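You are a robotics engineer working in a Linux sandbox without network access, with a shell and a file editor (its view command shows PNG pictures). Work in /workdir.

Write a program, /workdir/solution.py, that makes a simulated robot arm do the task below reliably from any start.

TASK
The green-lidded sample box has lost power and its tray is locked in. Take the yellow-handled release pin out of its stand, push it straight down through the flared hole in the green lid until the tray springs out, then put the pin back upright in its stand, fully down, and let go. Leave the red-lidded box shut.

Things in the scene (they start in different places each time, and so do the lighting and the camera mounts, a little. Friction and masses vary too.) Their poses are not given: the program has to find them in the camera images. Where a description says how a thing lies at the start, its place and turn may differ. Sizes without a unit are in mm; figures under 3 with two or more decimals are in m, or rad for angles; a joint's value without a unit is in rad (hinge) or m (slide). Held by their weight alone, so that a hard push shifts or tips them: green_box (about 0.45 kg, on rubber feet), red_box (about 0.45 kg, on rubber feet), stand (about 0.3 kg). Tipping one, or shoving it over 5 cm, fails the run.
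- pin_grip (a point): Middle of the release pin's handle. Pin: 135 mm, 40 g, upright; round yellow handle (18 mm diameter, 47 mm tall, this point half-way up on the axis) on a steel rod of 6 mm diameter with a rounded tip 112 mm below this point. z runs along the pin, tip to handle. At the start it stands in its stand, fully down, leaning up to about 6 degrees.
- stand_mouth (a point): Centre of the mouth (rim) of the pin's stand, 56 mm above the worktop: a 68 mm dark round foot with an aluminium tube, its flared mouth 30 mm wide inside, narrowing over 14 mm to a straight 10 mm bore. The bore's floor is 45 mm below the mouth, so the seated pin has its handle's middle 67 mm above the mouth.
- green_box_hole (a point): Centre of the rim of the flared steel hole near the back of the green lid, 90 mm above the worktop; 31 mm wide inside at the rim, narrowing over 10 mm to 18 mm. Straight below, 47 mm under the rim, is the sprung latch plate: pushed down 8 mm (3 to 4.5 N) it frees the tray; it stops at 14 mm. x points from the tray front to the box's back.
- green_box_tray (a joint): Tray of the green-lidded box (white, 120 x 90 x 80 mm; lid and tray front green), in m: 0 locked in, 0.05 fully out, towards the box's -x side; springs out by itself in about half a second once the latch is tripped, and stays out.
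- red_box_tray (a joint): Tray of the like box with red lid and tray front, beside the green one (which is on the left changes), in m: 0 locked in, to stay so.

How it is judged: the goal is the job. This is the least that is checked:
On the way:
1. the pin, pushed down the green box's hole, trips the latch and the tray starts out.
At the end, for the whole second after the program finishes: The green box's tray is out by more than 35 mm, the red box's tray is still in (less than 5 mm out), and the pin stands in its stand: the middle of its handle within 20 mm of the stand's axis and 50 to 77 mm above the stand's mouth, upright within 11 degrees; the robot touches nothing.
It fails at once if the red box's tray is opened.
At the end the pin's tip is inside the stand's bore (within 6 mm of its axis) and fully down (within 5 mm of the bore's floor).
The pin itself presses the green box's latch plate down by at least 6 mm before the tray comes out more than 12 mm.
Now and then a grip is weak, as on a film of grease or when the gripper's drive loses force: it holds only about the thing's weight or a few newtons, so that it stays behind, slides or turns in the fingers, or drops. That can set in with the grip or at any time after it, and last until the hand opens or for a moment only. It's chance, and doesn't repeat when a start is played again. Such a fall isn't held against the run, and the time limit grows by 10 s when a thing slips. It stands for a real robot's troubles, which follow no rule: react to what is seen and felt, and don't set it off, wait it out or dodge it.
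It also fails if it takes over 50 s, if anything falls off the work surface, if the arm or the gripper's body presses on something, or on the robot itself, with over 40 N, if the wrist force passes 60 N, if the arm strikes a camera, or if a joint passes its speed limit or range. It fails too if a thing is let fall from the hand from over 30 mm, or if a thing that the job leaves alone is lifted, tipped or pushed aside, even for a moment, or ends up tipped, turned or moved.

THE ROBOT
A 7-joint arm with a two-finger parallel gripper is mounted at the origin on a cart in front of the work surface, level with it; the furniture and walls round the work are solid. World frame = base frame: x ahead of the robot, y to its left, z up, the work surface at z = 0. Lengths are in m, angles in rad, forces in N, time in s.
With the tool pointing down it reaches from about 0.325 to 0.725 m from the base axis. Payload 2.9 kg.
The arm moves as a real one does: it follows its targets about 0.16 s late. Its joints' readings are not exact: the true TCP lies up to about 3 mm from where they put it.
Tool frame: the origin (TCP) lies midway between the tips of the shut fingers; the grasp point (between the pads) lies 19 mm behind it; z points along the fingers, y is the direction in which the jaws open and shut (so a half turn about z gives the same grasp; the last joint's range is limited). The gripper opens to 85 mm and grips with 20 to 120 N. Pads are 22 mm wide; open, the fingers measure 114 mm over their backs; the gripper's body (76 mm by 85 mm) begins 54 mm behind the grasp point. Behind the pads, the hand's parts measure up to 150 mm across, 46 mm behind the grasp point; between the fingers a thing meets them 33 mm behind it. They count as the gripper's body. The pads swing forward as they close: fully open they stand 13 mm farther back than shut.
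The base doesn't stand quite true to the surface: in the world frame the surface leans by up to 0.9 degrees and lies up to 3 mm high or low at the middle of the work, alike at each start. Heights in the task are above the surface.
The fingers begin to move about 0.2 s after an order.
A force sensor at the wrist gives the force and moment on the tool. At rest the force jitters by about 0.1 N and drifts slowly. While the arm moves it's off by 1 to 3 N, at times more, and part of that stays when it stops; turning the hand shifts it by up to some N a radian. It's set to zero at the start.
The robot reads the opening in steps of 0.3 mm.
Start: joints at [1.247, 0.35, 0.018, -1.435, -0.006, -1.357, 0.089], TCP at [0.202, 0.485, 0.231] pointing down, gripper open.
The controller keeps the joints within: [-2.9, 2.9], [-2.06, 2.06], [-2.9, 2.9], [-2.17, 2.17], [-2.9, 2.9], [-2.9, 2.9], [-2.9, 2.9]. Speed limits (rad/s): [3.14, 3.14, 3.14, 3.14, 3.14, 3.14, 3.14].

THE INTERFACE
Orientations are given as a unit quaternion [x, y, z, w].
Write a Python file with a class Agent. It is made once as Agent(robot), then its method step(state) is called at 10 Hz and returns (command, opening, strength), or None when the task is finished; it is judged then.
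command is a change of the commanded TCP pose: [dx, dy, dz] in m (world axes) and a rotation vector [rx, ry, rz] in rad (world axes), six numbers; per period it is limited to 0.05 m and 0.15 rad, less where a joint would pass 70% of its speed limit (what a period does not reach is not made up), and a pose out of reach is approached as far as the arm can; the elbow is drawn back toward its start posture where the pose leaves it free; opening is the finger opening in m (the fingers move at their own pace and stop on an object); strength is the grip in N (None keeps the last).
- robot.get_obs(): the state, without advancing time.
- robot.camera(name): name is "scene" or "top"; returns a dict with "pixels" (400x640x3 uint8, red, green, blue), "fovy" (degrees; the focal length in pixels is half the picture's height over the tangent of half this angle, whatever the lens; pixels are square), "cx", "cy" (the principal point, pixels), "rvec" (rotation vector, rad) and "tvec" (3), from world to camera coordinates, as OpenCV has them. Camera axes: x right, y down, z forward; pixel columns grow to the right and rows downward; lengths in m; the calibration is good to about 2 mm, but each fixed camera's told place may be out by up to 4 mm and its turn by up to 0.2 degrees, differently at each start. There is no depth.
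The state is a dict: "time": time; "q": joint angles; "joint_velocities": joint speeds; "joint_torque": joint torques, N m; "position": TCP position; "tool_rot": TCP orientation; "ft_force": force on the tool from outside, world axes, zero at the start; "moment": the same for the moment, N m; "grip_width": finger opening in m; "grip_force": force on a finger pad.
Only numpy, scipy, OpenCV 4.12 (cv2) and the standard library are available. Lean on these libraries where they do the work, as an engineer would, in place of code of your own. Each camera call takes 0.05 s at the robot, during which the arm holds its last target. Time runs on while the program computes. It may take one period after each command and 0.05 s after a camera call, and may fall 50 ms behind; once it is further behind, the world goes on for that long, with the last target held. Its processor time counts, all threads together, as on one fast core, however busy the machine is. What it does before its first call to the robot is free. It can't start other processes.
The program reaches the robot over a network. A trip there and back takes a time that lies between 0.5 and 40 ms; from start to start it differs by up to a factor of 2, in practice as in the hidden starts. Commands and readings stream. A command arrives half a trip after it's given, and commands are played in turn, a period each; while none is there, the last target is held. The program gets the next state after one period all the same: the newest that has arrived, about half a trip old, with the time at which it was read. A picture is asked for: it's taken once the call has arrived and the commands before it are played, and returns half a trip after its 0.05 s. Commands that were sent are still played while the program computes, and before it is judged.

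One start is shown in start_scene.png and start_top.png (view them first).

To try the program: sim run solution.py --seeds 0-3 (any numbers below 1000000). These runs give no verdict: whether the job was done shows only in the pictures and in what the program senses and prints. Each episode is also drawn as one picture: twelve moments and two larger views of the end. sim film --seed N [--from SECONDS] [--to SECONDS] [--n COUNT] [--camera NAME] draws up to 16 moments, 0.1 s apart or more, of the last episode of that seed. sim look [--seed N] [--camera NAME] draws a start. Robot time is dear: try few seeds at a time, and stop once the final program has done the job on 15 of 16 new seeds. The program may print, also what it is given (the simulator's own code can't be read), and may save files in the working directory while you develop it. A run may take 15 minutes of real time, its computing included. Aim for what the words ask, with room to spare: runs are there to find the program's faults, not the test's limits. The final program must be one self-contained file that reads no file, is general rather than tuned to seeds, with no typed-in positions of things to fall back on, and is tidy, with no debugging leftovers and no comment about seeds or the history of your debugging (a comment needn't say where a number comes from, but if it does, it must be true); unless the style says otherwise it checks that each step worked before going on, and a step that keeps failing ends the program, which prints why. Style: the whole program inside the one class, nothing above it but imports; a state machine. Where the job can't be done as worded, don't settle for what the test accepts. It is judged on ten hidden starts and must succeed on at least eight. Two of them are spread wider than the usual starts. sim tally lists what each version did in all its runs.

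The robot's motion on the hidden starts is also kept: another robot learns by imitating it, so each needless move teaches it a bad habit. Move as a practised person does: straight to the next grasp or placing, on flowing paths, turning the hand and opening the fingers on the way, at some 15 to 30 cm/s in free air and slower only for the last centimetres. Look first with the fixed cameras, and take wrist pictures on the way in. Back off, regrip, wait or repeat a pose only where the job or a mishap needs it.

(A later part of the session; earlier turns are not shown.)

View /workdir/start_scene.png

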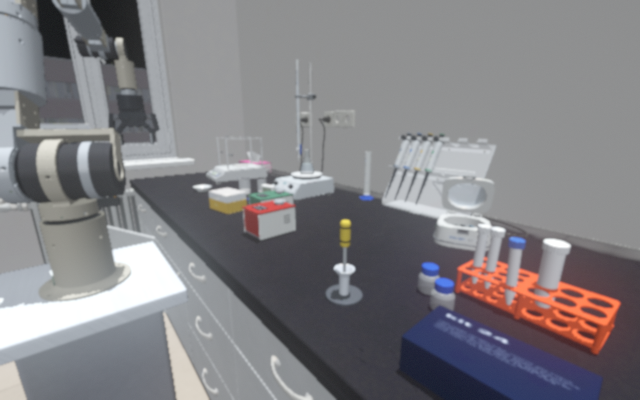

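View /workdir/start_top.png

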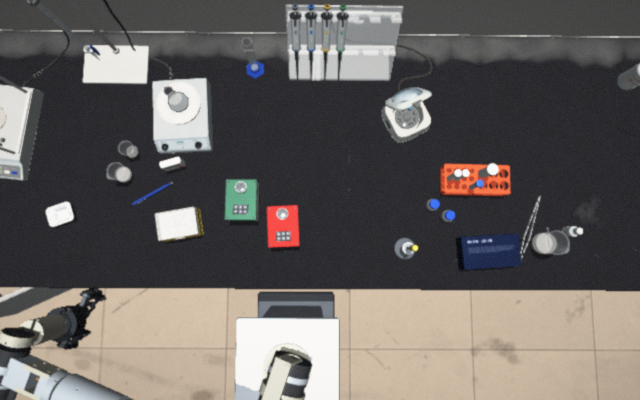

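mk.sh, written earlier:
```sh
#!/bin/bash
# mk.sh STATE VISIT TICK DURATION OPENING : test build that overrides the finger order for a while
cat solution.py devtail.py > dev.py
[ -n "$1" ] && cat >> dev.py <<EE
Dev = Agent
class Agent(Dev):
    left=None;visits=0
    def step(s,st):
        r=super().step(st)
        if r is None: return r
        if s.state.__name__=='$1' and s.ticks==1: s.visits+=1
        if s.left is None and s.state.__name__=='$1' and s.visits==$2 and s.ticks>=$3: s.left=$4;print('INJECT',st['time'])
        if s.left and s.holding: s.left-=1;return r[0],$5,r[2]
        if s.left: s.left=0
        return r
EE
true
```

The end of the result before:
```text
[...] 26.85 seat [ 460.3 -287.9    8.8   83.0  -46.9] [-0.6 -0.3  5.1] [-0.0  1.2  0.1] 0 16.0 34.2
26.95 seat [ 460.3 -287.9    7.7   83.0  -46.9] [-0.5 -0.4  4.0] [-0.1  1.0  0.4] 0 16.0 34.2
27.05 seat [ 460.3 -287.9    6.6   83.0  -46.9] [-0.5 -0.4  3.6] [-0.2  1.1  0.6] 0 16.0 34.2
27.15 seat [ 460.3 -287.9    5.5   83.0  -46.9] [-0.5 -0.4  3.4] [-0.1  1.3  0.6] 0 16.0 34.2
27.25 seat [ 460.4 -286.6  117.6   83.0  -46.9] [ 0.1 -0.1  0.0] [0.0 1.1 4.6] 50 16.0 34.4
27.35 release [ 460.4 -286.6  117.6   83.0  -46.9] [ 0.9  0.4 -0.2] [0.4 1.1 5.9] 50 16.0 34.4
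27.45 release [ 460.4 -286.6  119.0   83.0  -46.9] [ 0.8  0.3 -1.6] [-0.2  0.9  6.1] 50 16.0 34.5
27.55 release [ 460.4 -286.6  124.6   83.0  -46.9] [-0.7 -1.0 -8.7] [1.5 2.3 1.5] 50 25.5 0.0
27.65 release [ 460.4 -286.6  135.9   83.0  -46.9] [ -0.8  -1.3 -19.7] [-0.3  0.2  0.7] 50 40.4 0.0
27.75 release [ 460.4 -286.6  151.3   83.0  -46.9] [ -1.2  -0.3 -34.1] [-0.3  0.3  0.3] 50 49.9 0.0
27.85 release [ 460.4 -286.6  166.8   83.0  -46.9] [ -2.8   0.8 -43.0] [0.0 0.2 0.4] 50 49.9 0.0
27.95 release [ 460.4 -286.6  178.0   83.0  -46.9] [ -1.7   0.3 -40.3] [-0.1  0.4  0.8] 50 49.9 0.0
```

```bash
cd /workdir; cat > ed.py <<'E'
s=open('solution.py').read()
def rep(a,b):
    global s
    assert s.count(a)==1,(s.count(a),a); s=s.replace(a,b)
def between(a,b,new):
    global s
    i=s.index(a);j=s.index(b,i);s=s[:i]+new+s[j:]
def save(): open('solution.py','w').write(s)
E
python3 - <<'E'
from ed import *
between("        elif self.aim[2] < self.depth_z + 0.0005","            self.enter(self.watch)\n\n","        elif self.idle >= 3:\n")
rep("        elif self.ticks >= 6:\n","        elif self.ticks >= 4:\n")
rep('''            self.lift_checked = True
            self.check_slide(self.look("scene"))''','''            self.lift_checked = True
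            self.check_slide()''')
rep('''            self.check_slide(self.look("scene"))''','''            self.check_slide()''')
rep("def check_slide(self, scene):","def check_slide(self, scene=None):")
rep("        axis = -self.rot.apply(self.Z)\n","        scene = scene or self.look(\"scene\")\n        axis = -self.rot.apply(self.Z)\n")
rep("options.append((100 * overlap - slant + 0.1 * abs(yaw - self.aim[3]), pose, turns))","cost = 100 * overlap + 10 * self.outreach(pose, np.zeros(3)) - slant\n                    options.append((cost + 0.1 * abs(yaw - self.aim[3]), pose, turns))")
rep("options.append((200 * overlap + abs(turn), end))","options.append((200 * overlap + 30 * self.outreach(end, lever) + abs(turn), end))")
rep("    def kinematics(self, q):",'''    def outreach(self, pose, lever):
        """How far the wrist swings out beyond the work area, where tall things may stand."""
        wrist = pose[:3] - self.orientation(pose).apply(lever + self.LINKS[-1])
        return max(np.linalg.norm(wrist[:2]) - self.WORK_RADIUS, 0.0)

    def kinematics(self, q):''')
rep("    # Motion.\n","    WORK_RADIUS, CAMERA_CLEARANCE = 0.68, 0.25\n\n    # Motion.\n")
rep("fitted to the readings\n\n","fitted to the readings\n")
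rep("or q[3] > -0.4 or q[5] > -0.25):","or q[3] > -0.4 or q[5] > -0.25\n                        or np.linalg.norm(places - self.first[\"scene\"].eye, axis=1).min() < self.CAMERA_CLEARANCE):")
rep("None if it nears a limit or a singularity.","None near a limit, a singularity or the camera.")
rep("        if self.ticks % 2:\n            return\n","        if self.ticks % 2 == 0:\n            return\n")
rep("elif self.ticks >= 4:","elif self.ticks >= 5:")
rep("        elif self.idle >= 3:\n","        elif self.idle >= 4:\n")
rep("return self.next_command(), self.opening, self.STRENGTH","return self.next_command(), self.opening, self.STRENGTH")
rep("choose_hold_yaw(self.q, self.aim, self.lever, self.hold_pitch, socket)[0]","choose_hold_yaw(self.q, self.aim, self.lever, self.hold_pitch, socket)")
rep("hold_pitch, socket)[0] is not None","hold_pitch, socket) is not None")
rep('''            q_end = self.follow(q, path, lever)
            if q_end is not None:
                return end[3], q_end
        return None, None''','''            if self.follow(q, path, lever) is not None:
                return end[3]
        return None''')
rep("into a socket, and the joints there.","into a socket, or None.")
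save()
E
echo "== stays in stand"; ./mk.sh grip 1 99 3 0.021; sed -i "s/s.state.__name__=='grip'/s.state.__name__=='carry'/g; s/s.ticks>=99/s.ticks>=1/" dev.py; sim run dev.py --seeds 5 | grep -v drawn
echo "== slides in press"; ./mk.sh press 1 1 30 0.0178; sim run dev.py --seeds 6| grep -v drawn
echo "== drop on return"; ./mk.sh carry 2 9 3 0.021; sim run dev.py --seeds 7-9
```

```text
== stays in stand
seed 5: ran (23.83 s, 0.05 s of it while the program computed)
  peaks (forces smoothed over 0.04 s; joint_speed as a share of its limit): {'wrist_N': 33.68, 'joint_speed': 0.22}
  printed:
    INJECT 4.8667
    5.7 s: the pin's tip is stuck at the mouth
    7.1 s: the pin's tip is stuck at the mouth
    8.7 s: the pin's tip is stuck at the mouth
    10.2 s: the pin's tip is stuck at the mouth
    10.9 s: the pin has slid -32 mm in the fingers
    11.8 s: the grip is failing; taking the pin anew
    Done: the tray is out and the pin is back in its stand.
    /workdir/logs/r03574.pkl arm [ 1.  -1.1  0. ] contact None mingrip 0.0 survey:0.4/0.5 [survey 0.0] [reach 0.3] [grip 4.2] [carry 4.9] [insert 5.3] [carry 5.8] [insert 6.2] [carry 7.2] [insert 7.7] [carry 8.8] [insert 9.2] [carry 10.3] [insert 10.8] insert:0.7/-31.5 [set_down 11.8] [loosen 12.1] [grip 12.8] [carry 13.4] carry:0.9/-5.5 [insert 15.0] insert:0.3/-2.5 [press 16.4] S:True watch:-0.0/-4.0 [watch 17.5] [carry 17.7] carry:-0.5/-3.0 [insert 19.4] insert:1.0/-3.0 [seat 21.0] [release 21.3] release:-1.3/-4.0
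1 run
== slides in press
seed 6: stopped at 50.00 s: out of time (50.0 s, 0.15 s of it while the program computed)
  peaks (forces smoothed over 0.04 s; joint_speed as a share of its limit): {'wrist_N': 16.24, 'joint_speed': 0.58}
  printed:
    INJECT 9.5667
    10.1 s: the grip is failing; taking the pin anew
    11.6 s: the fingers missed the handle
    18.6 s: the tray was not seen to come out
    25.1 s: the pin is not seen standing in its stand
    49.6 s: the tray was not seen to come out
1 run
== drop on return
seed 7: ran (27.17 s, 0.16 s of it while the program computed)
  peaks (forces smoothed over 0.04 s; joint_speed as a share of its limit): {'wrist_N': 7.49, 'joint_speed': 0.65}
  printed:
    INJECT 9.9917
    10.6 s: the pin left the fingers
    22.9 s: the pin is not seen standing in its stand
    Done: the tray is out and the pin is back in its stand.
    /workdir/logs/r36354.pkl arm [ 0.4 -0.3  0. ] contact None mingrip 0.0 survey:-1.3/-0.5 [survey 0.0] [reach 0.3] [grip 4.1] [carry 4.8] carry:0.3/-1.0 [insert 6.3] insert:0.8/0.5 [press 7.7] S:True watch:0.8/0.0 [watch 8.9] [carry 9.1] carry:0.9/0.0 [stand_back 10.7] [search 12.4] [reach 13.0] [grip 16.3] [carry 16.9] [insert 20.1] [seat 21.7] [release 21.9] release:None [stand_back 23.0] [search 25.5]
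seed 8: ran (26.97 s, 0.12 s of it while the program computed)
  peaks (forces smoothed over 0.04 s; joint_speed as a share of its limit): {'wrist_N': 7.51, 'joint_speed': 0.43}
  printed:
    INJECT 12.1833
    12.8 s: the pin left the fingers
    Done: the tray is out and the pin is back in its stand.
    /workdir/logs/r74097.pkl arm [ 0.7 -1.   0. ] contact None mingrip 0.0 survey:-0.6/4.5 [survey 0.0] [reach 0.2] [grip 4.7] [carry 5.4] carry:0.9/-2.0 [insert 8.5] insert:-0.6/-1.0 [press 9.8] S:True watch:-0.0/-2.0 [watch 11.1] [carry 11.3] carry:-0.2/-2.0 [stand_back 12.9] [search 14.6] [reach 15.2] [grip 19.2] [carry 19.8] [insert 23.0] [seat 24.5] [release 24.7] release:3.0/-5.0
seed 9: ran (24.9 s, 0.16 s of it while the program computed)
  peaks (forces smoothed over 0.04 s; joint_speed as a share of its limit): {'wrist_N': 7.51, 'joint_speed': 0.36}
  printed:
    INJECT 10.2083
    10.8 s: the pin left the fingers
    Done: the tray is out and the pin is back in its stand.
    /workdir/logs/r54909.pkl arm [-0.6  0.8  0. ] contact None mingrip 0.0 survey:-4.3/1.0 [survey 0.0] [reach 0.3] [grip 4.3] [carry 5.0] carry:0.4/-1.5 [insert 6.6] insert:-0.4/2.5 [press 7.9] S:True watch:-0.7/1.5 [watch 9.1] [carry 9.3] carry:-0.9/-0.5 [stand_back 10.9] [search 12.8] [reach 13.4] [grip 17.1] [carry 17.7] [insert 20.5] [seat 22.1] [release 22.6] release:12.3/-1.5
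seed 7 drawn, picture: /workdir/pics/film_48_7.png
seed 8 drawn, picture: /workdir/pics/film_48_8.png
seed 9 drawn, picture: /workdir/pics/film_48_9.png
3 run
```

```bash
cd /workdir; sim film --seed 6 --from 9.5 --to 26 --n 16; sim film --seed 6 --from 10 --to 49 --n 16 --camera top; python3 lg.py logs/r03574.pkl 4.7 6.2; python3 v4.py release,search logs/r36354.pkl
```

```text
picture: /workdir/pics/part_1_6.png
picture: /workdir/pics/part_2_6.png
4.77 grip [ 562.1 -218.1   14.5   43.9    0.9] [-1.2 -0.1 -3.5] [ 0.4 -0.4 -0.4] 0 17.2 35.7
4.87 carry [ 562.1 -218.1   18.8   43.9    0.9] [-0.9 -0.2 -6.9] [ 0.3 -0.2 -0.5] 0 17.2 35.7
4.97 carry [ 562.1 -218.1   28.0   43.9    0.9] [ -0.2  -0.4 -14.8] [ 0.1  0.1 -0.7] 0 17.2 35.6
5.07 carry [ 562.1 -218.1   42.4   43.9    0.9] [  0.3  -0.6 -26.6] [ 0.9  0.2 -0.5] 0 17.2 35.6
5.17 carry [ 562.1 -218.1   42.4   43.9    0.9] [ -3.1   0.5 -21.8] [ 0.7 -0.3 -0.5] 0 21.1 0.0
5.27 insert [ 562.1 -218.1   37.4   43.9    0.9] [-2.8  0.4 -6.1] [ 0.6 -0.2  0.3] 0 21.1 0.0
5.37 insert [ 562.1 -218.1   31.4   43.9    0.9] [-1.0 -0.3  7.3] [ 0.6 -0.3  0.4] 0 21.1 0.0
5.47 insert [ 562.1 -218.1   25.4   43.9    0.9] [-0.6 -0.5 13.9] [ 0.6 -0.3  1.8] 0 15.7 34.1
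5.57 insert [ 562.1 -218.1   31.2   43.9    0.9] [ 1.6 -1.1  7.9] [0.2 0.1 6.3] 0 15.7 34.5
5.67 insert [ 562.1 -218.1   40.5   43.9    0.9] [ 3.2 -2.4 -2.1] [-1.7  0.7 19.1] 0 15.7 36.2
5.77 carry [ 562.1 -218.1   47.9   43.9    0.9] [ 3.2 -4.0 -9.7] [-1.8  1.0 18.5] 0 15.7 36.3
5.87 carry [ 562.1 -218.1   60.8   43.9    0.9] [  2.4  -1.1 -23.4] [ 0.7 -0.7  0.1] 0 16.9 12.9
5.97 carry [ 559.1 -220.8   73.6   43.9    0.9] [  1.5   3.1 -32.9] [-0.1 -0.4 -1.4] 0 15.7 37.0
6.07 carry [ 556.0 -223.5   81.1   43.9    0.9] [  4.7   5.6 -30.2] [ 1.0 -0.7 -0.6] 0 15.7 34.1
6.17 insert [ 556.0 -223.5   78.2   43.9    0.9] [  4.3   4.4 -14.7] [ 0.8 -0.1 -0.2] 0 15.7 34.1
```

View /workdir/pics/part_1_6.png

View /workdir/pics/part_2_6.png

View /workdir/pics/a.png

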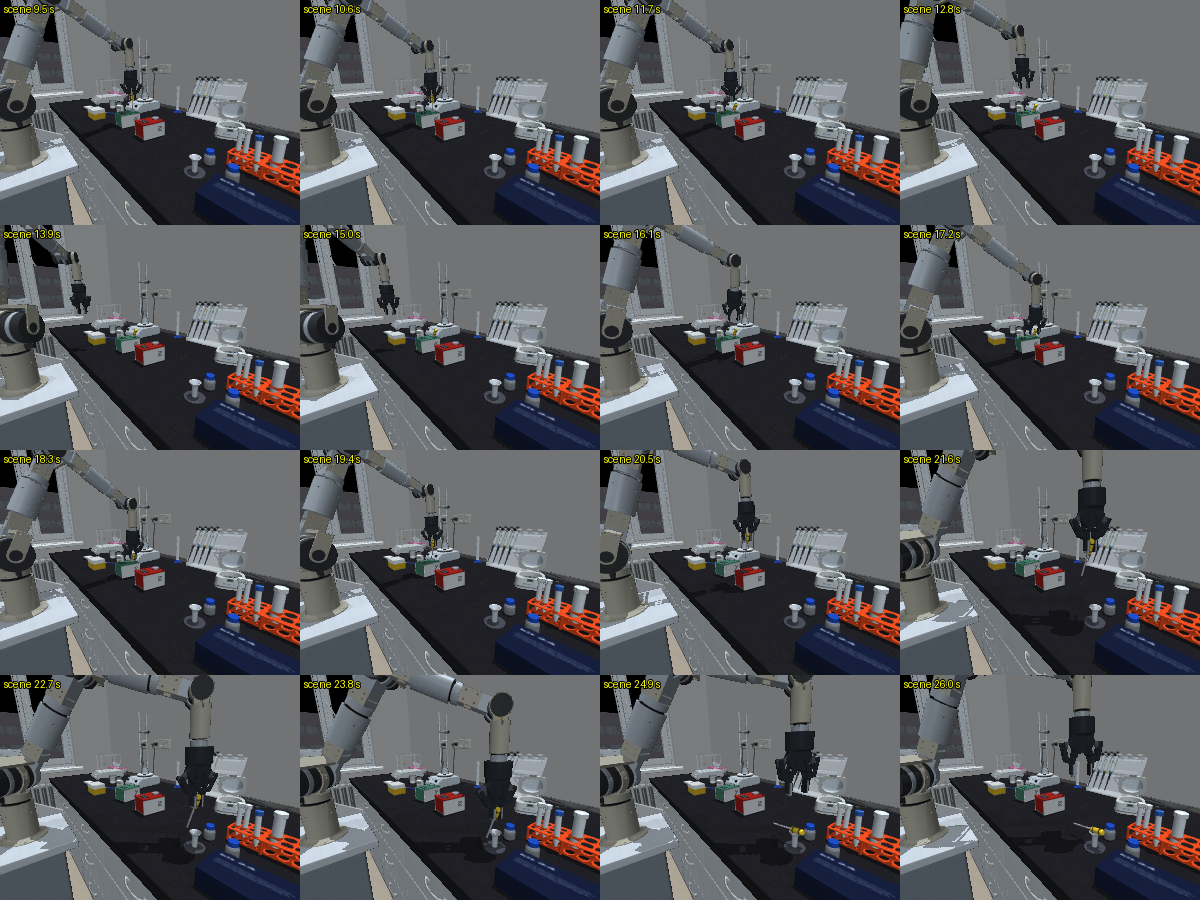

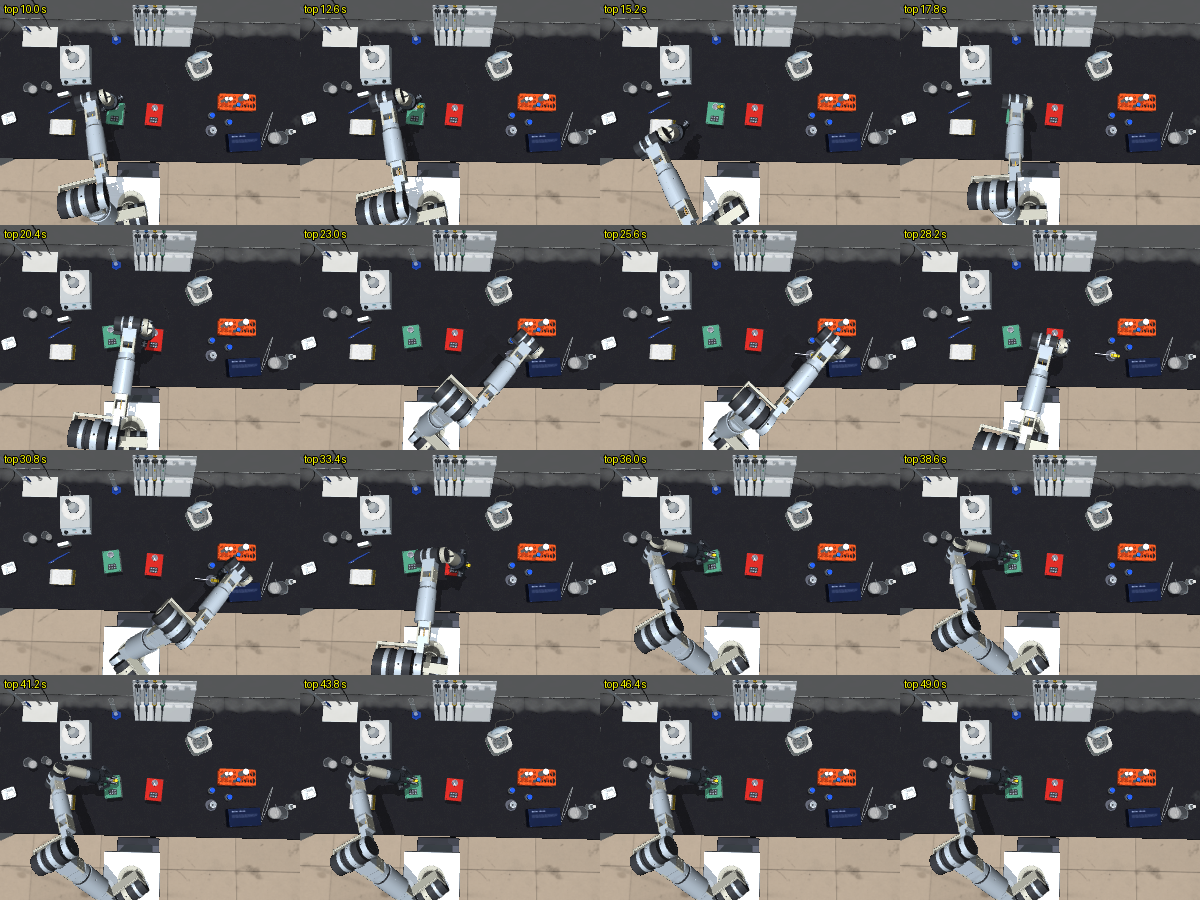

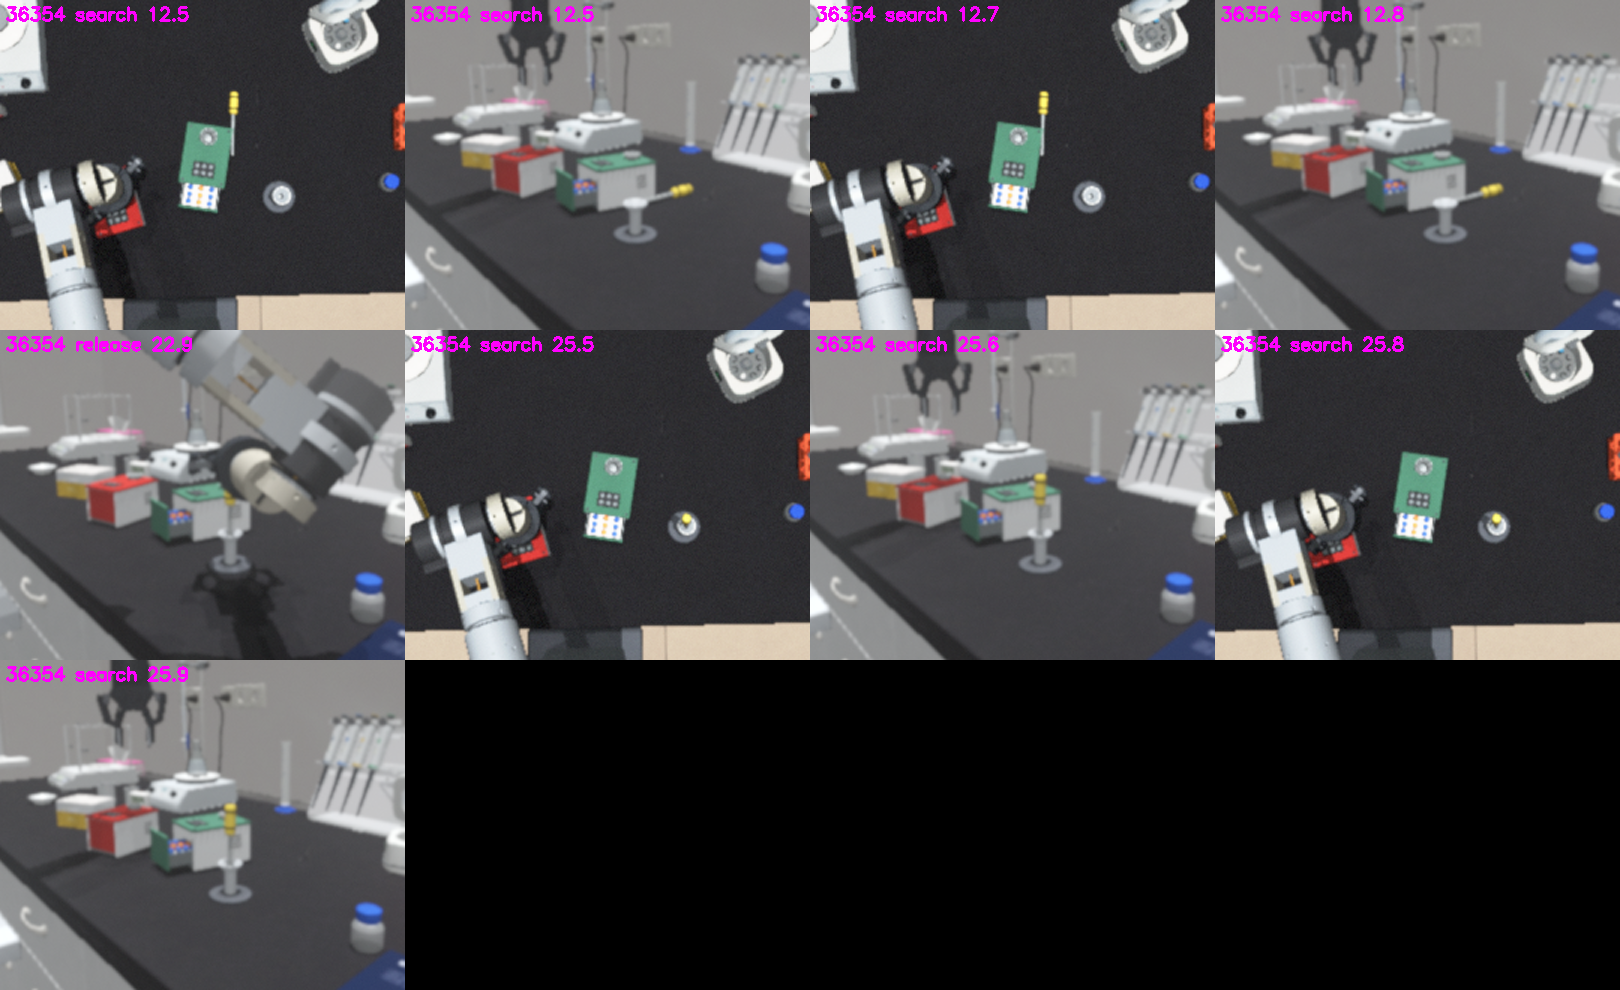

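```bash
cd /workdir; python3 - <<'E'
from ed import *
between('    def set_down(self):','    def stand_back(self):','''    def set_down(self):
        """Rests the pin on the plate or the floor, unloaded, so that no spring can throw it."""
        loaded = self.push()[2] > self.TOUCH_FORCE
        if loaded:
            self.rest_z = max(self.rest_z, self.pose[2] + 0.002)
        gap = self.rest_z - self.aim[2] - self.plan[:, 2].sum()
        if gap > 0.0005:
            self.stroke([0, 0, gap, 0, 0])
        else:
            self.sink(self.rest_z, self.ENTRY_SPEED)
        if loaded or len(self.plan) or abs(self.pose[2] - self.rest_z) > 0.003:
            return
        if self.socket is self.stand:
            self.let_go(self.OPEN)
            self.enter(self.retake)
        else:
            # A free pin topples off the latch plate, so here the jaws part for one period only.
            self.pin_tip, self.regripped_in_hole = self.pose[:3].copy(), True
            self.let_go(self.AJAR - 0.008)
            self.enter(self.grip)

    def retake(self):
        """Sees how the pin has settled in its stand and goes straight for its handle again."""
        if self.ticks < 7:
            return
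        scene = self.look("scene")
        middle = self.stand.floor + self.PIN_MIDDLE * self.Z
        seen = self.seen_in_stand(scene)
        if seen is None:
            self.enter(self.stand_back)
        elif self.tray_seen:
            self.enter(self.release)
        else:
            lean = self.unproject(scene, self.project(scene, middle + seen), middle[2] - 0.0005) - middle
            lean *= min(1.0, 0.012 / np.linalg.norm(lean))
            axis = middle + lean - self.stand.floor
            self.begin_upright_grasp(self.stand.floor, axis / np.linalg.norm(axis))

''')
rep('''        seen = self.handle_offset(scene, self.stand.floor + self.PIN_MIDDLE * self.Z)
        if seen is None or np.linalg.norm(seen) > 0.02 or abs(seen[2]) > 0.01:
''','''        if self.seen_in_stand(scene) is None:
''')
rep('''    def sight_hand(self):''','''    def seen_in_stand(self, scene):
        """The handle's offset from upright if the pin is seen fully down in its stand, else None."""
        seen = self.handle_offset(scene, self.stand.floor + self.PIN_MIDDLE * self.Z)
        return seen if seen is not None and np.linalg.norm(seen) < 0.02 and abs(seen[2]) < 0.01 else None

    def sight_hand(self):''')
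rep('''        self.travel(self.goal, self.HOVER_Z - 0.03, self.HOVER_Z)
        self.enter(self.reach)''','''        if self.off_axis(self.goal) < 0.03 and abs(yaw - self.aim[3]) < 0.2:
            self.stroke(self.goal - self.aim, self.ENTRY_SPEED * 2)
        else:
            self.travel(self.goal, self.HOVER_Z - 0.03, self.HOVER_Z)
        self.enter(self.reach)''')
between('    def begin_set_down(self):','    def let_go(self','''    def begin_set_down(self):
        """A grip that fails twice in the hole is renewed in the stand instead."""
        if not self.may_retry("the grip is failing"):
            return
        if self.socket is self.green and self.regripped_in_hole:
            self.begin_carry(self.stand)
            self.regrip_due, self.regripped_in_hole = not self.pressed, False
            self.source = None
        else:
            self.rest_z = self.socket.floor[2]
            self.enter(self.set_down)

''')
rep('''        self.halt()
        self.let_go(self.OPEN if self.width > self.AJAR + 0.01 else self.AJAR + 0.006)
        if self.may_retry(trouble):
            self.enter(self.stand_back)
''','''        """The hand is, or should be, empty: looks for the pin, in the stand first if over it."""
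        self.halt()
        self.let_go(self.OPEN)
        if self.may_retry(trouble):
            over_stand = self.off_axis(self.stand.floor) < 0.03 and self.state != self.release
            self.enter(self.retake if over_stand and self.held_upright() else self.stand_back)
''')
rep("self.holding = self.hand_sighted = self.tray_seen = self.pressed = False","self.holding = self.regripped_in_hole = self.hand_sighted = False\n        self.pressed = self.tray_seen = False")
rep('''            self.socket, self.goal, self.turned_back = self.source, self.lift_start, True
''','''            self.socket, self.goal, self.regrip_due = self.source, self.lift_start, True
''')
rep("self.socket, self.lift_start, self.turned_back =","self.socket, self.lift_start, self.regrip_due =")
rep("elif self.turned_back or","elif self.regrip_due or")
between("        if not self.entry_checked and len(self.plan) == 0","        if tip_z > socket.rim_z + 0.008",'''        if not self.entry_checked and len(self.plan) == 0 and self.ticks > 3 * self.regrip_due:
            self.entry_checked = True
            self.check_slide()
            tip_z = self.pose[2]
        if self.regrip_due and not self.entry_checked:
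            return
''')
rep('''            if push[2] > self.STOP_FORCE:
                self.back_out(push)
            elif push[2] > 2 * self.TOUCH_FORCE:
                self.sink_speed = 0.0
                self.nudge(0.5 * max(tip_z - 0.002 - self.aim[2], 0) * self.Z)
''','''            if push[2] > 2 * self.TOUCH_FORCE:
                self.sink_speed = 0.0
                self.nudge(max(tip_z - 0.001 - self.aim[2], 0) * self.Z)
                self.check_slide()
                if self.pose[2] > socket.floor[2] + 0.012 and (push[2] > self.STOP_FORCE or self.ticks > 45):
                    self.back_out(push)
''')
rep('''        self.entry_checked = self.pose[2] < self.socket.rim_z
''','''        self.entry_checked = False
''')
rep('''            self.goal[:2] = self.aim[:2]
            self.begin_insert()
''','''            self.goal[:2] = self.aim[:2]
            self.begin_insert()
            self.entry_checked = True
''')
rep('''        self.sink(self.depth_z, self.TOUCH_SPEED)
''','''        fingers_clear_z = self.pose[2] - (self.tcp[2] - self.RIM_Z - 0.006)
        self.sink(max(self.depth_z, fingers_clear_z), self.TOUCH_SPEED)
''')
rep("and self.tcp[2] > self.RIM_Z + 0.012:","and self.depth_z > self.PLATE_Z - 0.026:")
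rep("for tip_z in (0.003, self.LID_Z + 0.003):","for tip_z in (0.003, self.LID_Z + 0.003, middle[2] - 0.006):")
save()
E
sed -i 's/        if r is None:$/        if r is None or 47<st["time"]<47.12:/' devtail.py
./mk.sh press 1 1 30 0.05; cat >> dev.py <<'E'
    def react(s): pass
    def search(s):
        s.look('top');s.look('scene');s.enter(None)
    def press(s):
        s.let_go(.05)
        if s.ticks>8: s.enter(s.stand_back)
E
sim run dev.py --seeds 1,6,7 | grep -o 'logs/r[0-9]*.pkl' > l.txt; cat > v5.py <<'E'
from rep import *
ims=[]
for f in sys.argv[1:]:
    a,r,L,P=load(f);r.i=len(P)-3;t=a.look('top');s=a.look('scene');c=a.green.floor+[0,0,.047]
    i1=a.patch(t,c,-a.Y,-a.X,200,200,.0003);rt=a.across_sight(s,c);i2=a.patch(s,c,rt,-a.Z,200,200,.0003)
    for i in(i1,i2):cv2.drawMarker(i,(200,200),(255,0,0))
    ims.append(np.vstack([i1,i2]))
    m=a.yellowness(t.image)>40
    for px in a.blobs(m,20,170):
        mid=a.triangulate(t,s,px)
        print(f,px,None if mid is None else np.round((mid-c)*1e3,1), np.round((a.unproject(t,px,.105)-c)*1e3,1))
cv2.imwrite('pics/a.png',np.hstack(ims).clip(0,255).astype(np.uint8)[...,::-1])
E
python3 v5.py $(cat l.txt)
```

View /workdir/pics/a.png

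```text
logs/r88498.pkl [288.02531646 171.35443038] [-4.2 29.  19. ] [-3.7 29.2 15. ]
logs/r88498.pkl [190.83870968 211.5       ] None [-117.9  317.2   15. ]
logs/r97591.pkl [252.125      199.80357143] [-39.6  -1.1  51. ] [-36.2   4.3  15. ]
logs/r36354.pkl [314.625        2.08333333] None [551.9 -26.9  15. ]
logs/r36354.pkl [318.71428571 180.14285714] [ -1.8 -30.   22. ] [ -0.9 -30.2  15. ]
logs/r36354.pkl [209.5 378.5] None [-563.1  288.7   15. ]
```

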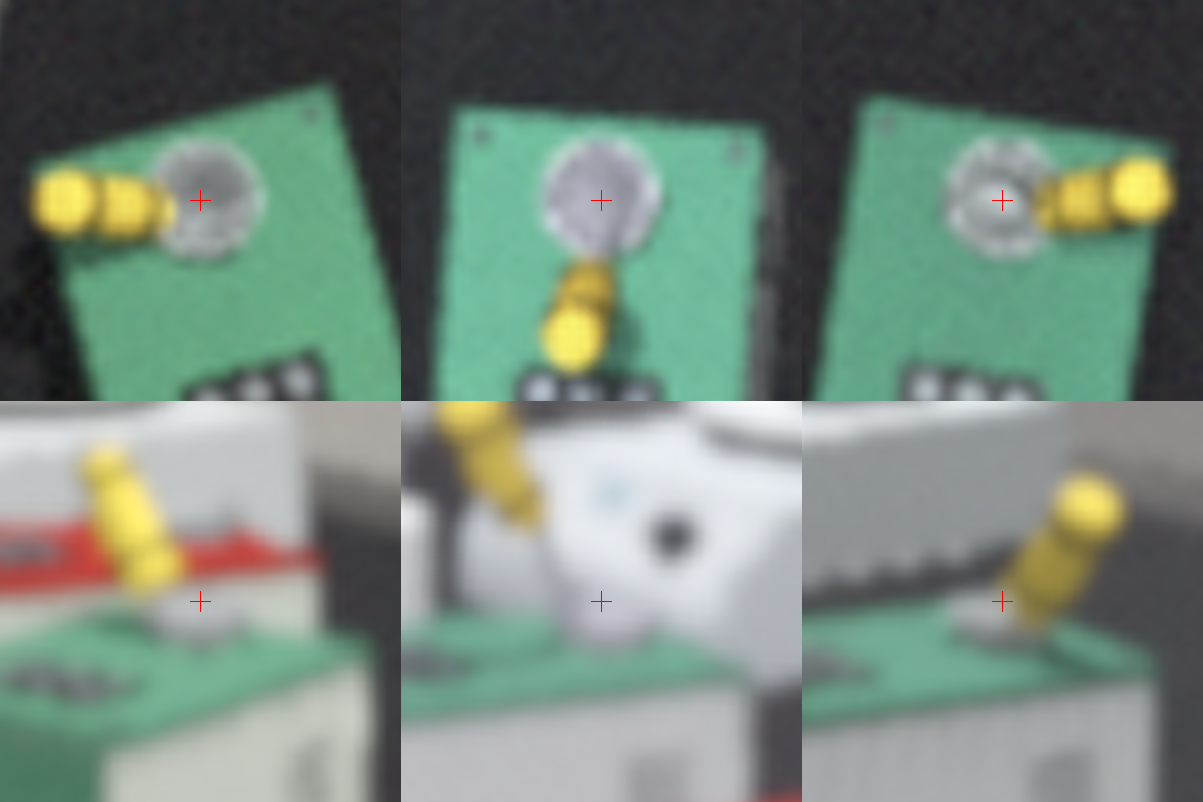

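```bash
cd /workdir; python3 - <<'E'
from ed import *
between('    def pin_in_socket(','    def handle_offset(','''    def pin_in_stand(self, top, crown):
        """Tip and axis of the pin standing in its stand with its top near crown."""
        crown = self.fit_circle(top, crown, self.HANDLE_RADIUS, 0.008, self.yellowness)[0]
        tip = self.stand.floor - 0.13 * (crown - self.stand.floor) * [1, 1, 0]    # the bore's play
        return tip, (crown - tip) / np.linalg.norm(crown - tip)

''')
rep("self.pin_in_socket(top, self.stand, self.stand.crown)","self.pin_in_stand(top, self.stand.crown)")
rep(''',
                                   rim_z=self.RIM_Z, throat=0.037, play=0.006)''',''', rim_z=self.RIM_Z)''')
rep("rim_z=self.MOUTH_Z, throat=0.031, play=0.002, crown=crown","rim_z=self.MOUTH_Z, crown=crown")
between('''            for socket in filter(None, (self.stand, self.green, self.red)):
                crown''','    def triangulate(','''            if middle is not None and np.linalg.norm(middle - seated) < 0.02:
                crown = self.unproject(top, pixel, self.BORE_FLOOR_Z + self.PIN_CROWN)
                tip, axis = self.pin_in_stand(top, crown)
                return SimpleNamespace(tip=tip, axis=axis, middle=middle, socket=self.stand)
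            found = self.trace_rod(top, scene, pixel, middle) or self.pin_in_hole(middle)
            if found is not None:
                return found
        return None

    def pin_in_hole(self, middle):
        """The pose of a pin left in a box's hole, where its rod rests on the throat's edge."""
        for box in filter(None, (self.green, self.red)):
            if middle is None or middle[2] < self.RIM_Z + 0.01:
                break
            out = (middle - box.floor) * [1, 1, 0]
            reach = np.linalg.norm(out)
            if reach < 0.06:
                throat = np.r_[box.floor[:2], self.LID_Z] + out * min(0.33, 0.0055 / reach)
                axis = (middle - throat) / np.linalg.norm(middle - throat)
                return SimpleNamespace(tip=middle - self.PIN_MIDDLE * axis, axis=axis, middle=middle, socket=box)
        return None

''')
rep('''        for pixel in self.blobs(mask, 25, 170):
''','''        seated = self.stand.floor + self.PIN_MIDDLE * self.Z
        for pixel in self.blobs(mask, 25, 170):
''')
rep("standing in a socket, or lying","standing in its stand, stuck in a hole, or lying")
rep('''            elif found.socket is not None:
''','''            elif found.socket is self.stand:
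''')
rep("self.begin_slanted_grasp(found.tip, found.axis)","self.begin_slanted_grasp(found.tip, found.axis, found.socket)")
rep("def begin_slanted_grasp(self, tip, axis):","def begin_slanted_grasp(self, tip, axis, socket):")
rep("self.begin_grasp(tip, axis, *grasp,","self.begin_grasp(tip, axis, socket, *grasp,")
rep("self.begin_grasp(tip, axis, self.facing,","self.begin_grasp(tip, axis, self.stand, self.facing,")
rep('''def begin_grasp(self, tip, axis, yaw, pitch, opening, speed):
        self.pin_tip = tip
''','''def begin_grasp(self, tip, axis, socket, yaw, pitch, opening, speed):
        self.pin_tip, self.socket = tip, socket
''')
rep("and abs(yaw - self.aim[3]) < 0.2:","and np.abs(self.goal - self.aim)[3:].max() < 0.2:")
between('    def begin_carry(self','    def begin_insert(','''    def begin_carry(self, socket):
        self.source, self.socket = self.socket, socket
        self.lift_start, self.lift_checked, self.regrip_due = self.aim.copy(), False, False
        lean = self.aim[4] - self.hold_pitch
        if self.source is socket and abs(lean) < 0.12:
            self.goal = self.aim.copy()
            self.begin_insert()
            self.entry_checked = True
            return
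        yaw = self.aim[3]
        if not self.held_upright():
            yaw = self.choose_hold_yaw(self.q, self.aim, self.lever, self.hold_pitch, socket)
            if yaw is None:
                self.stop("the arm cannot bring the pin upright over its target")
                return
        self.goal = np.r_[socket.floor, yaw, self.hold_pitch]
        if self.source is not None and abs(lean) > 0.15:
            # A pin that leans in a hole is drawn out along its own axis.
            draw = (self.source.rim_z - self.aim[2]) * (self.Z + np.tan(lean) * self.heading(self.aim[3]))
            self.stroke(np.r_[draw, 0, 0], 2 * self.ENTRY_SPEED)
            self.source = None
        leave_z = self.CARRY_Z - 0.02 if self.source is None else self.source.rim_z + 0.012
        self.travel(self.goal, leave_z, self.CARRY_Z, delay=max(len(self.plan) - 2, 0))
        self.enter(self.carry)

''')
rep('''        rise = cruise_z - self.aim[2]
        across = (goal - self.aim) * [1, 1, 0, 1, 1]
''','''        start = self.aim + self.plan.sum(axis=0)
        rise, across = cruise_z - start[2], (goal - start) * [1, 1, 0, 1, 1]
''')
rep("np.searchsorted(self.aim[2] + rise * done","np.searchsorted(start[2] + rise * done")
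between('    def socket_at(','    # ----------------------------------------------------------------- cameras','')
rep('''        depth = self.GRASP_BACK
        if axis[2] < 0.5:''','''        depth = self.GRASP_BACK if axis[2] > 0.95 else 0.7 * self.GRASP_BACK
        if axis[2] < 0.5:''')
rep("        if best is None:\n            return None\n        return SimpleNamespace(tip=middle - self.PIN_MIDDLE * best","        self.dbg=best_score\n        if best is None:\n            return None\n        return SimpleNamespace(tip=middle - self.PIN_MIDDLE * best")
rep("best, best_score = None, 8.0","best, best_score = None, 0.0")
save()
E
cat > v6.py <<'E'
from rep import *
np.set_printoptions(precision=2,suppress=True,linewidth=200)
for f in sys.argv[1:]:
    a,r,L,P=load(f)
    for i,p in enumerate(P):
      if p[0]=='search' and p[1]=='top':
        r.i=i-1;t=a.look('top');s=a.look('scene');a.dbg=None;x=a.find_pin(t,s)
        print(f,a.dbg,x and (x.middle*1e3,x.axis,x.socket is not None), x and a.pin_in_hole(x.middle) and a.pin_in_hole(x.middle).axis)
E
python3 v6.py $(cat l.txt) logs/r80785.pkl logs/r06552.pkl logs/r74097.pkl logs/r54909.pkl
```

```text
logs/r88498.pkl 28.438301 (array([586.85, -11.66, 109.  ]), array([-0.17, -0.28,  0.95]), False) [-0.09  0.63  0.77]
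logs/r97591.pkl 13.588444 (array([502.96,  92.35, 141.  ]), array([-0.84,  0.18,  0.52]), False) [-0.49 -0.01  0.87]
logs/r36354.pkl 29.299398 (array([ 566.97, -117.01,  112.  ]), array([-0.06, -0.22,  0.97]), False) [-0.04 -0.61  0.79]
logs/r80785.pkl 56.59494 (array([533.01, -38.1 ,   9.  ]), array([-0.16,  0.99,  0.05]), False) None
logs/r80785.pkl 56.493637 (array([533.08, -38.36,   9.  ]), array([-0.16,  0.99,  0.05]), False) None
logs/r06552.pkl 70.3351 (array([534.6 ,   9.16,   9.  ]), array([0.12, 0.99, 0.05]), False) None
logs/r06552.pkl 70.08834 (array([534.6 ,   9.16,   9.  ]), array([0.12, 0.99, 0.05]), False) None
logs/r74097.pkl 71.57923 (array([643.36,  26.29,   9.  ]), array([ 0.5 , -0.86,  0.05]), False) None
logs/r74097.pkl 71.96926 (array([643.24,  25.94,   9.  ]), array([ 0.5 , -0.86,  0.05]), False) None
logs/r54909.pkl 64.3922 (array([ 679.42, -252.18,    9.  ]), array([ 0.09, -0.99,  0.05]), False) None
logs/r54909.pkl 64.13148 (array([ 679.42, -252.18,    9.  ]), array([ 0.07, -1.  ,  0.05]), False) None
```

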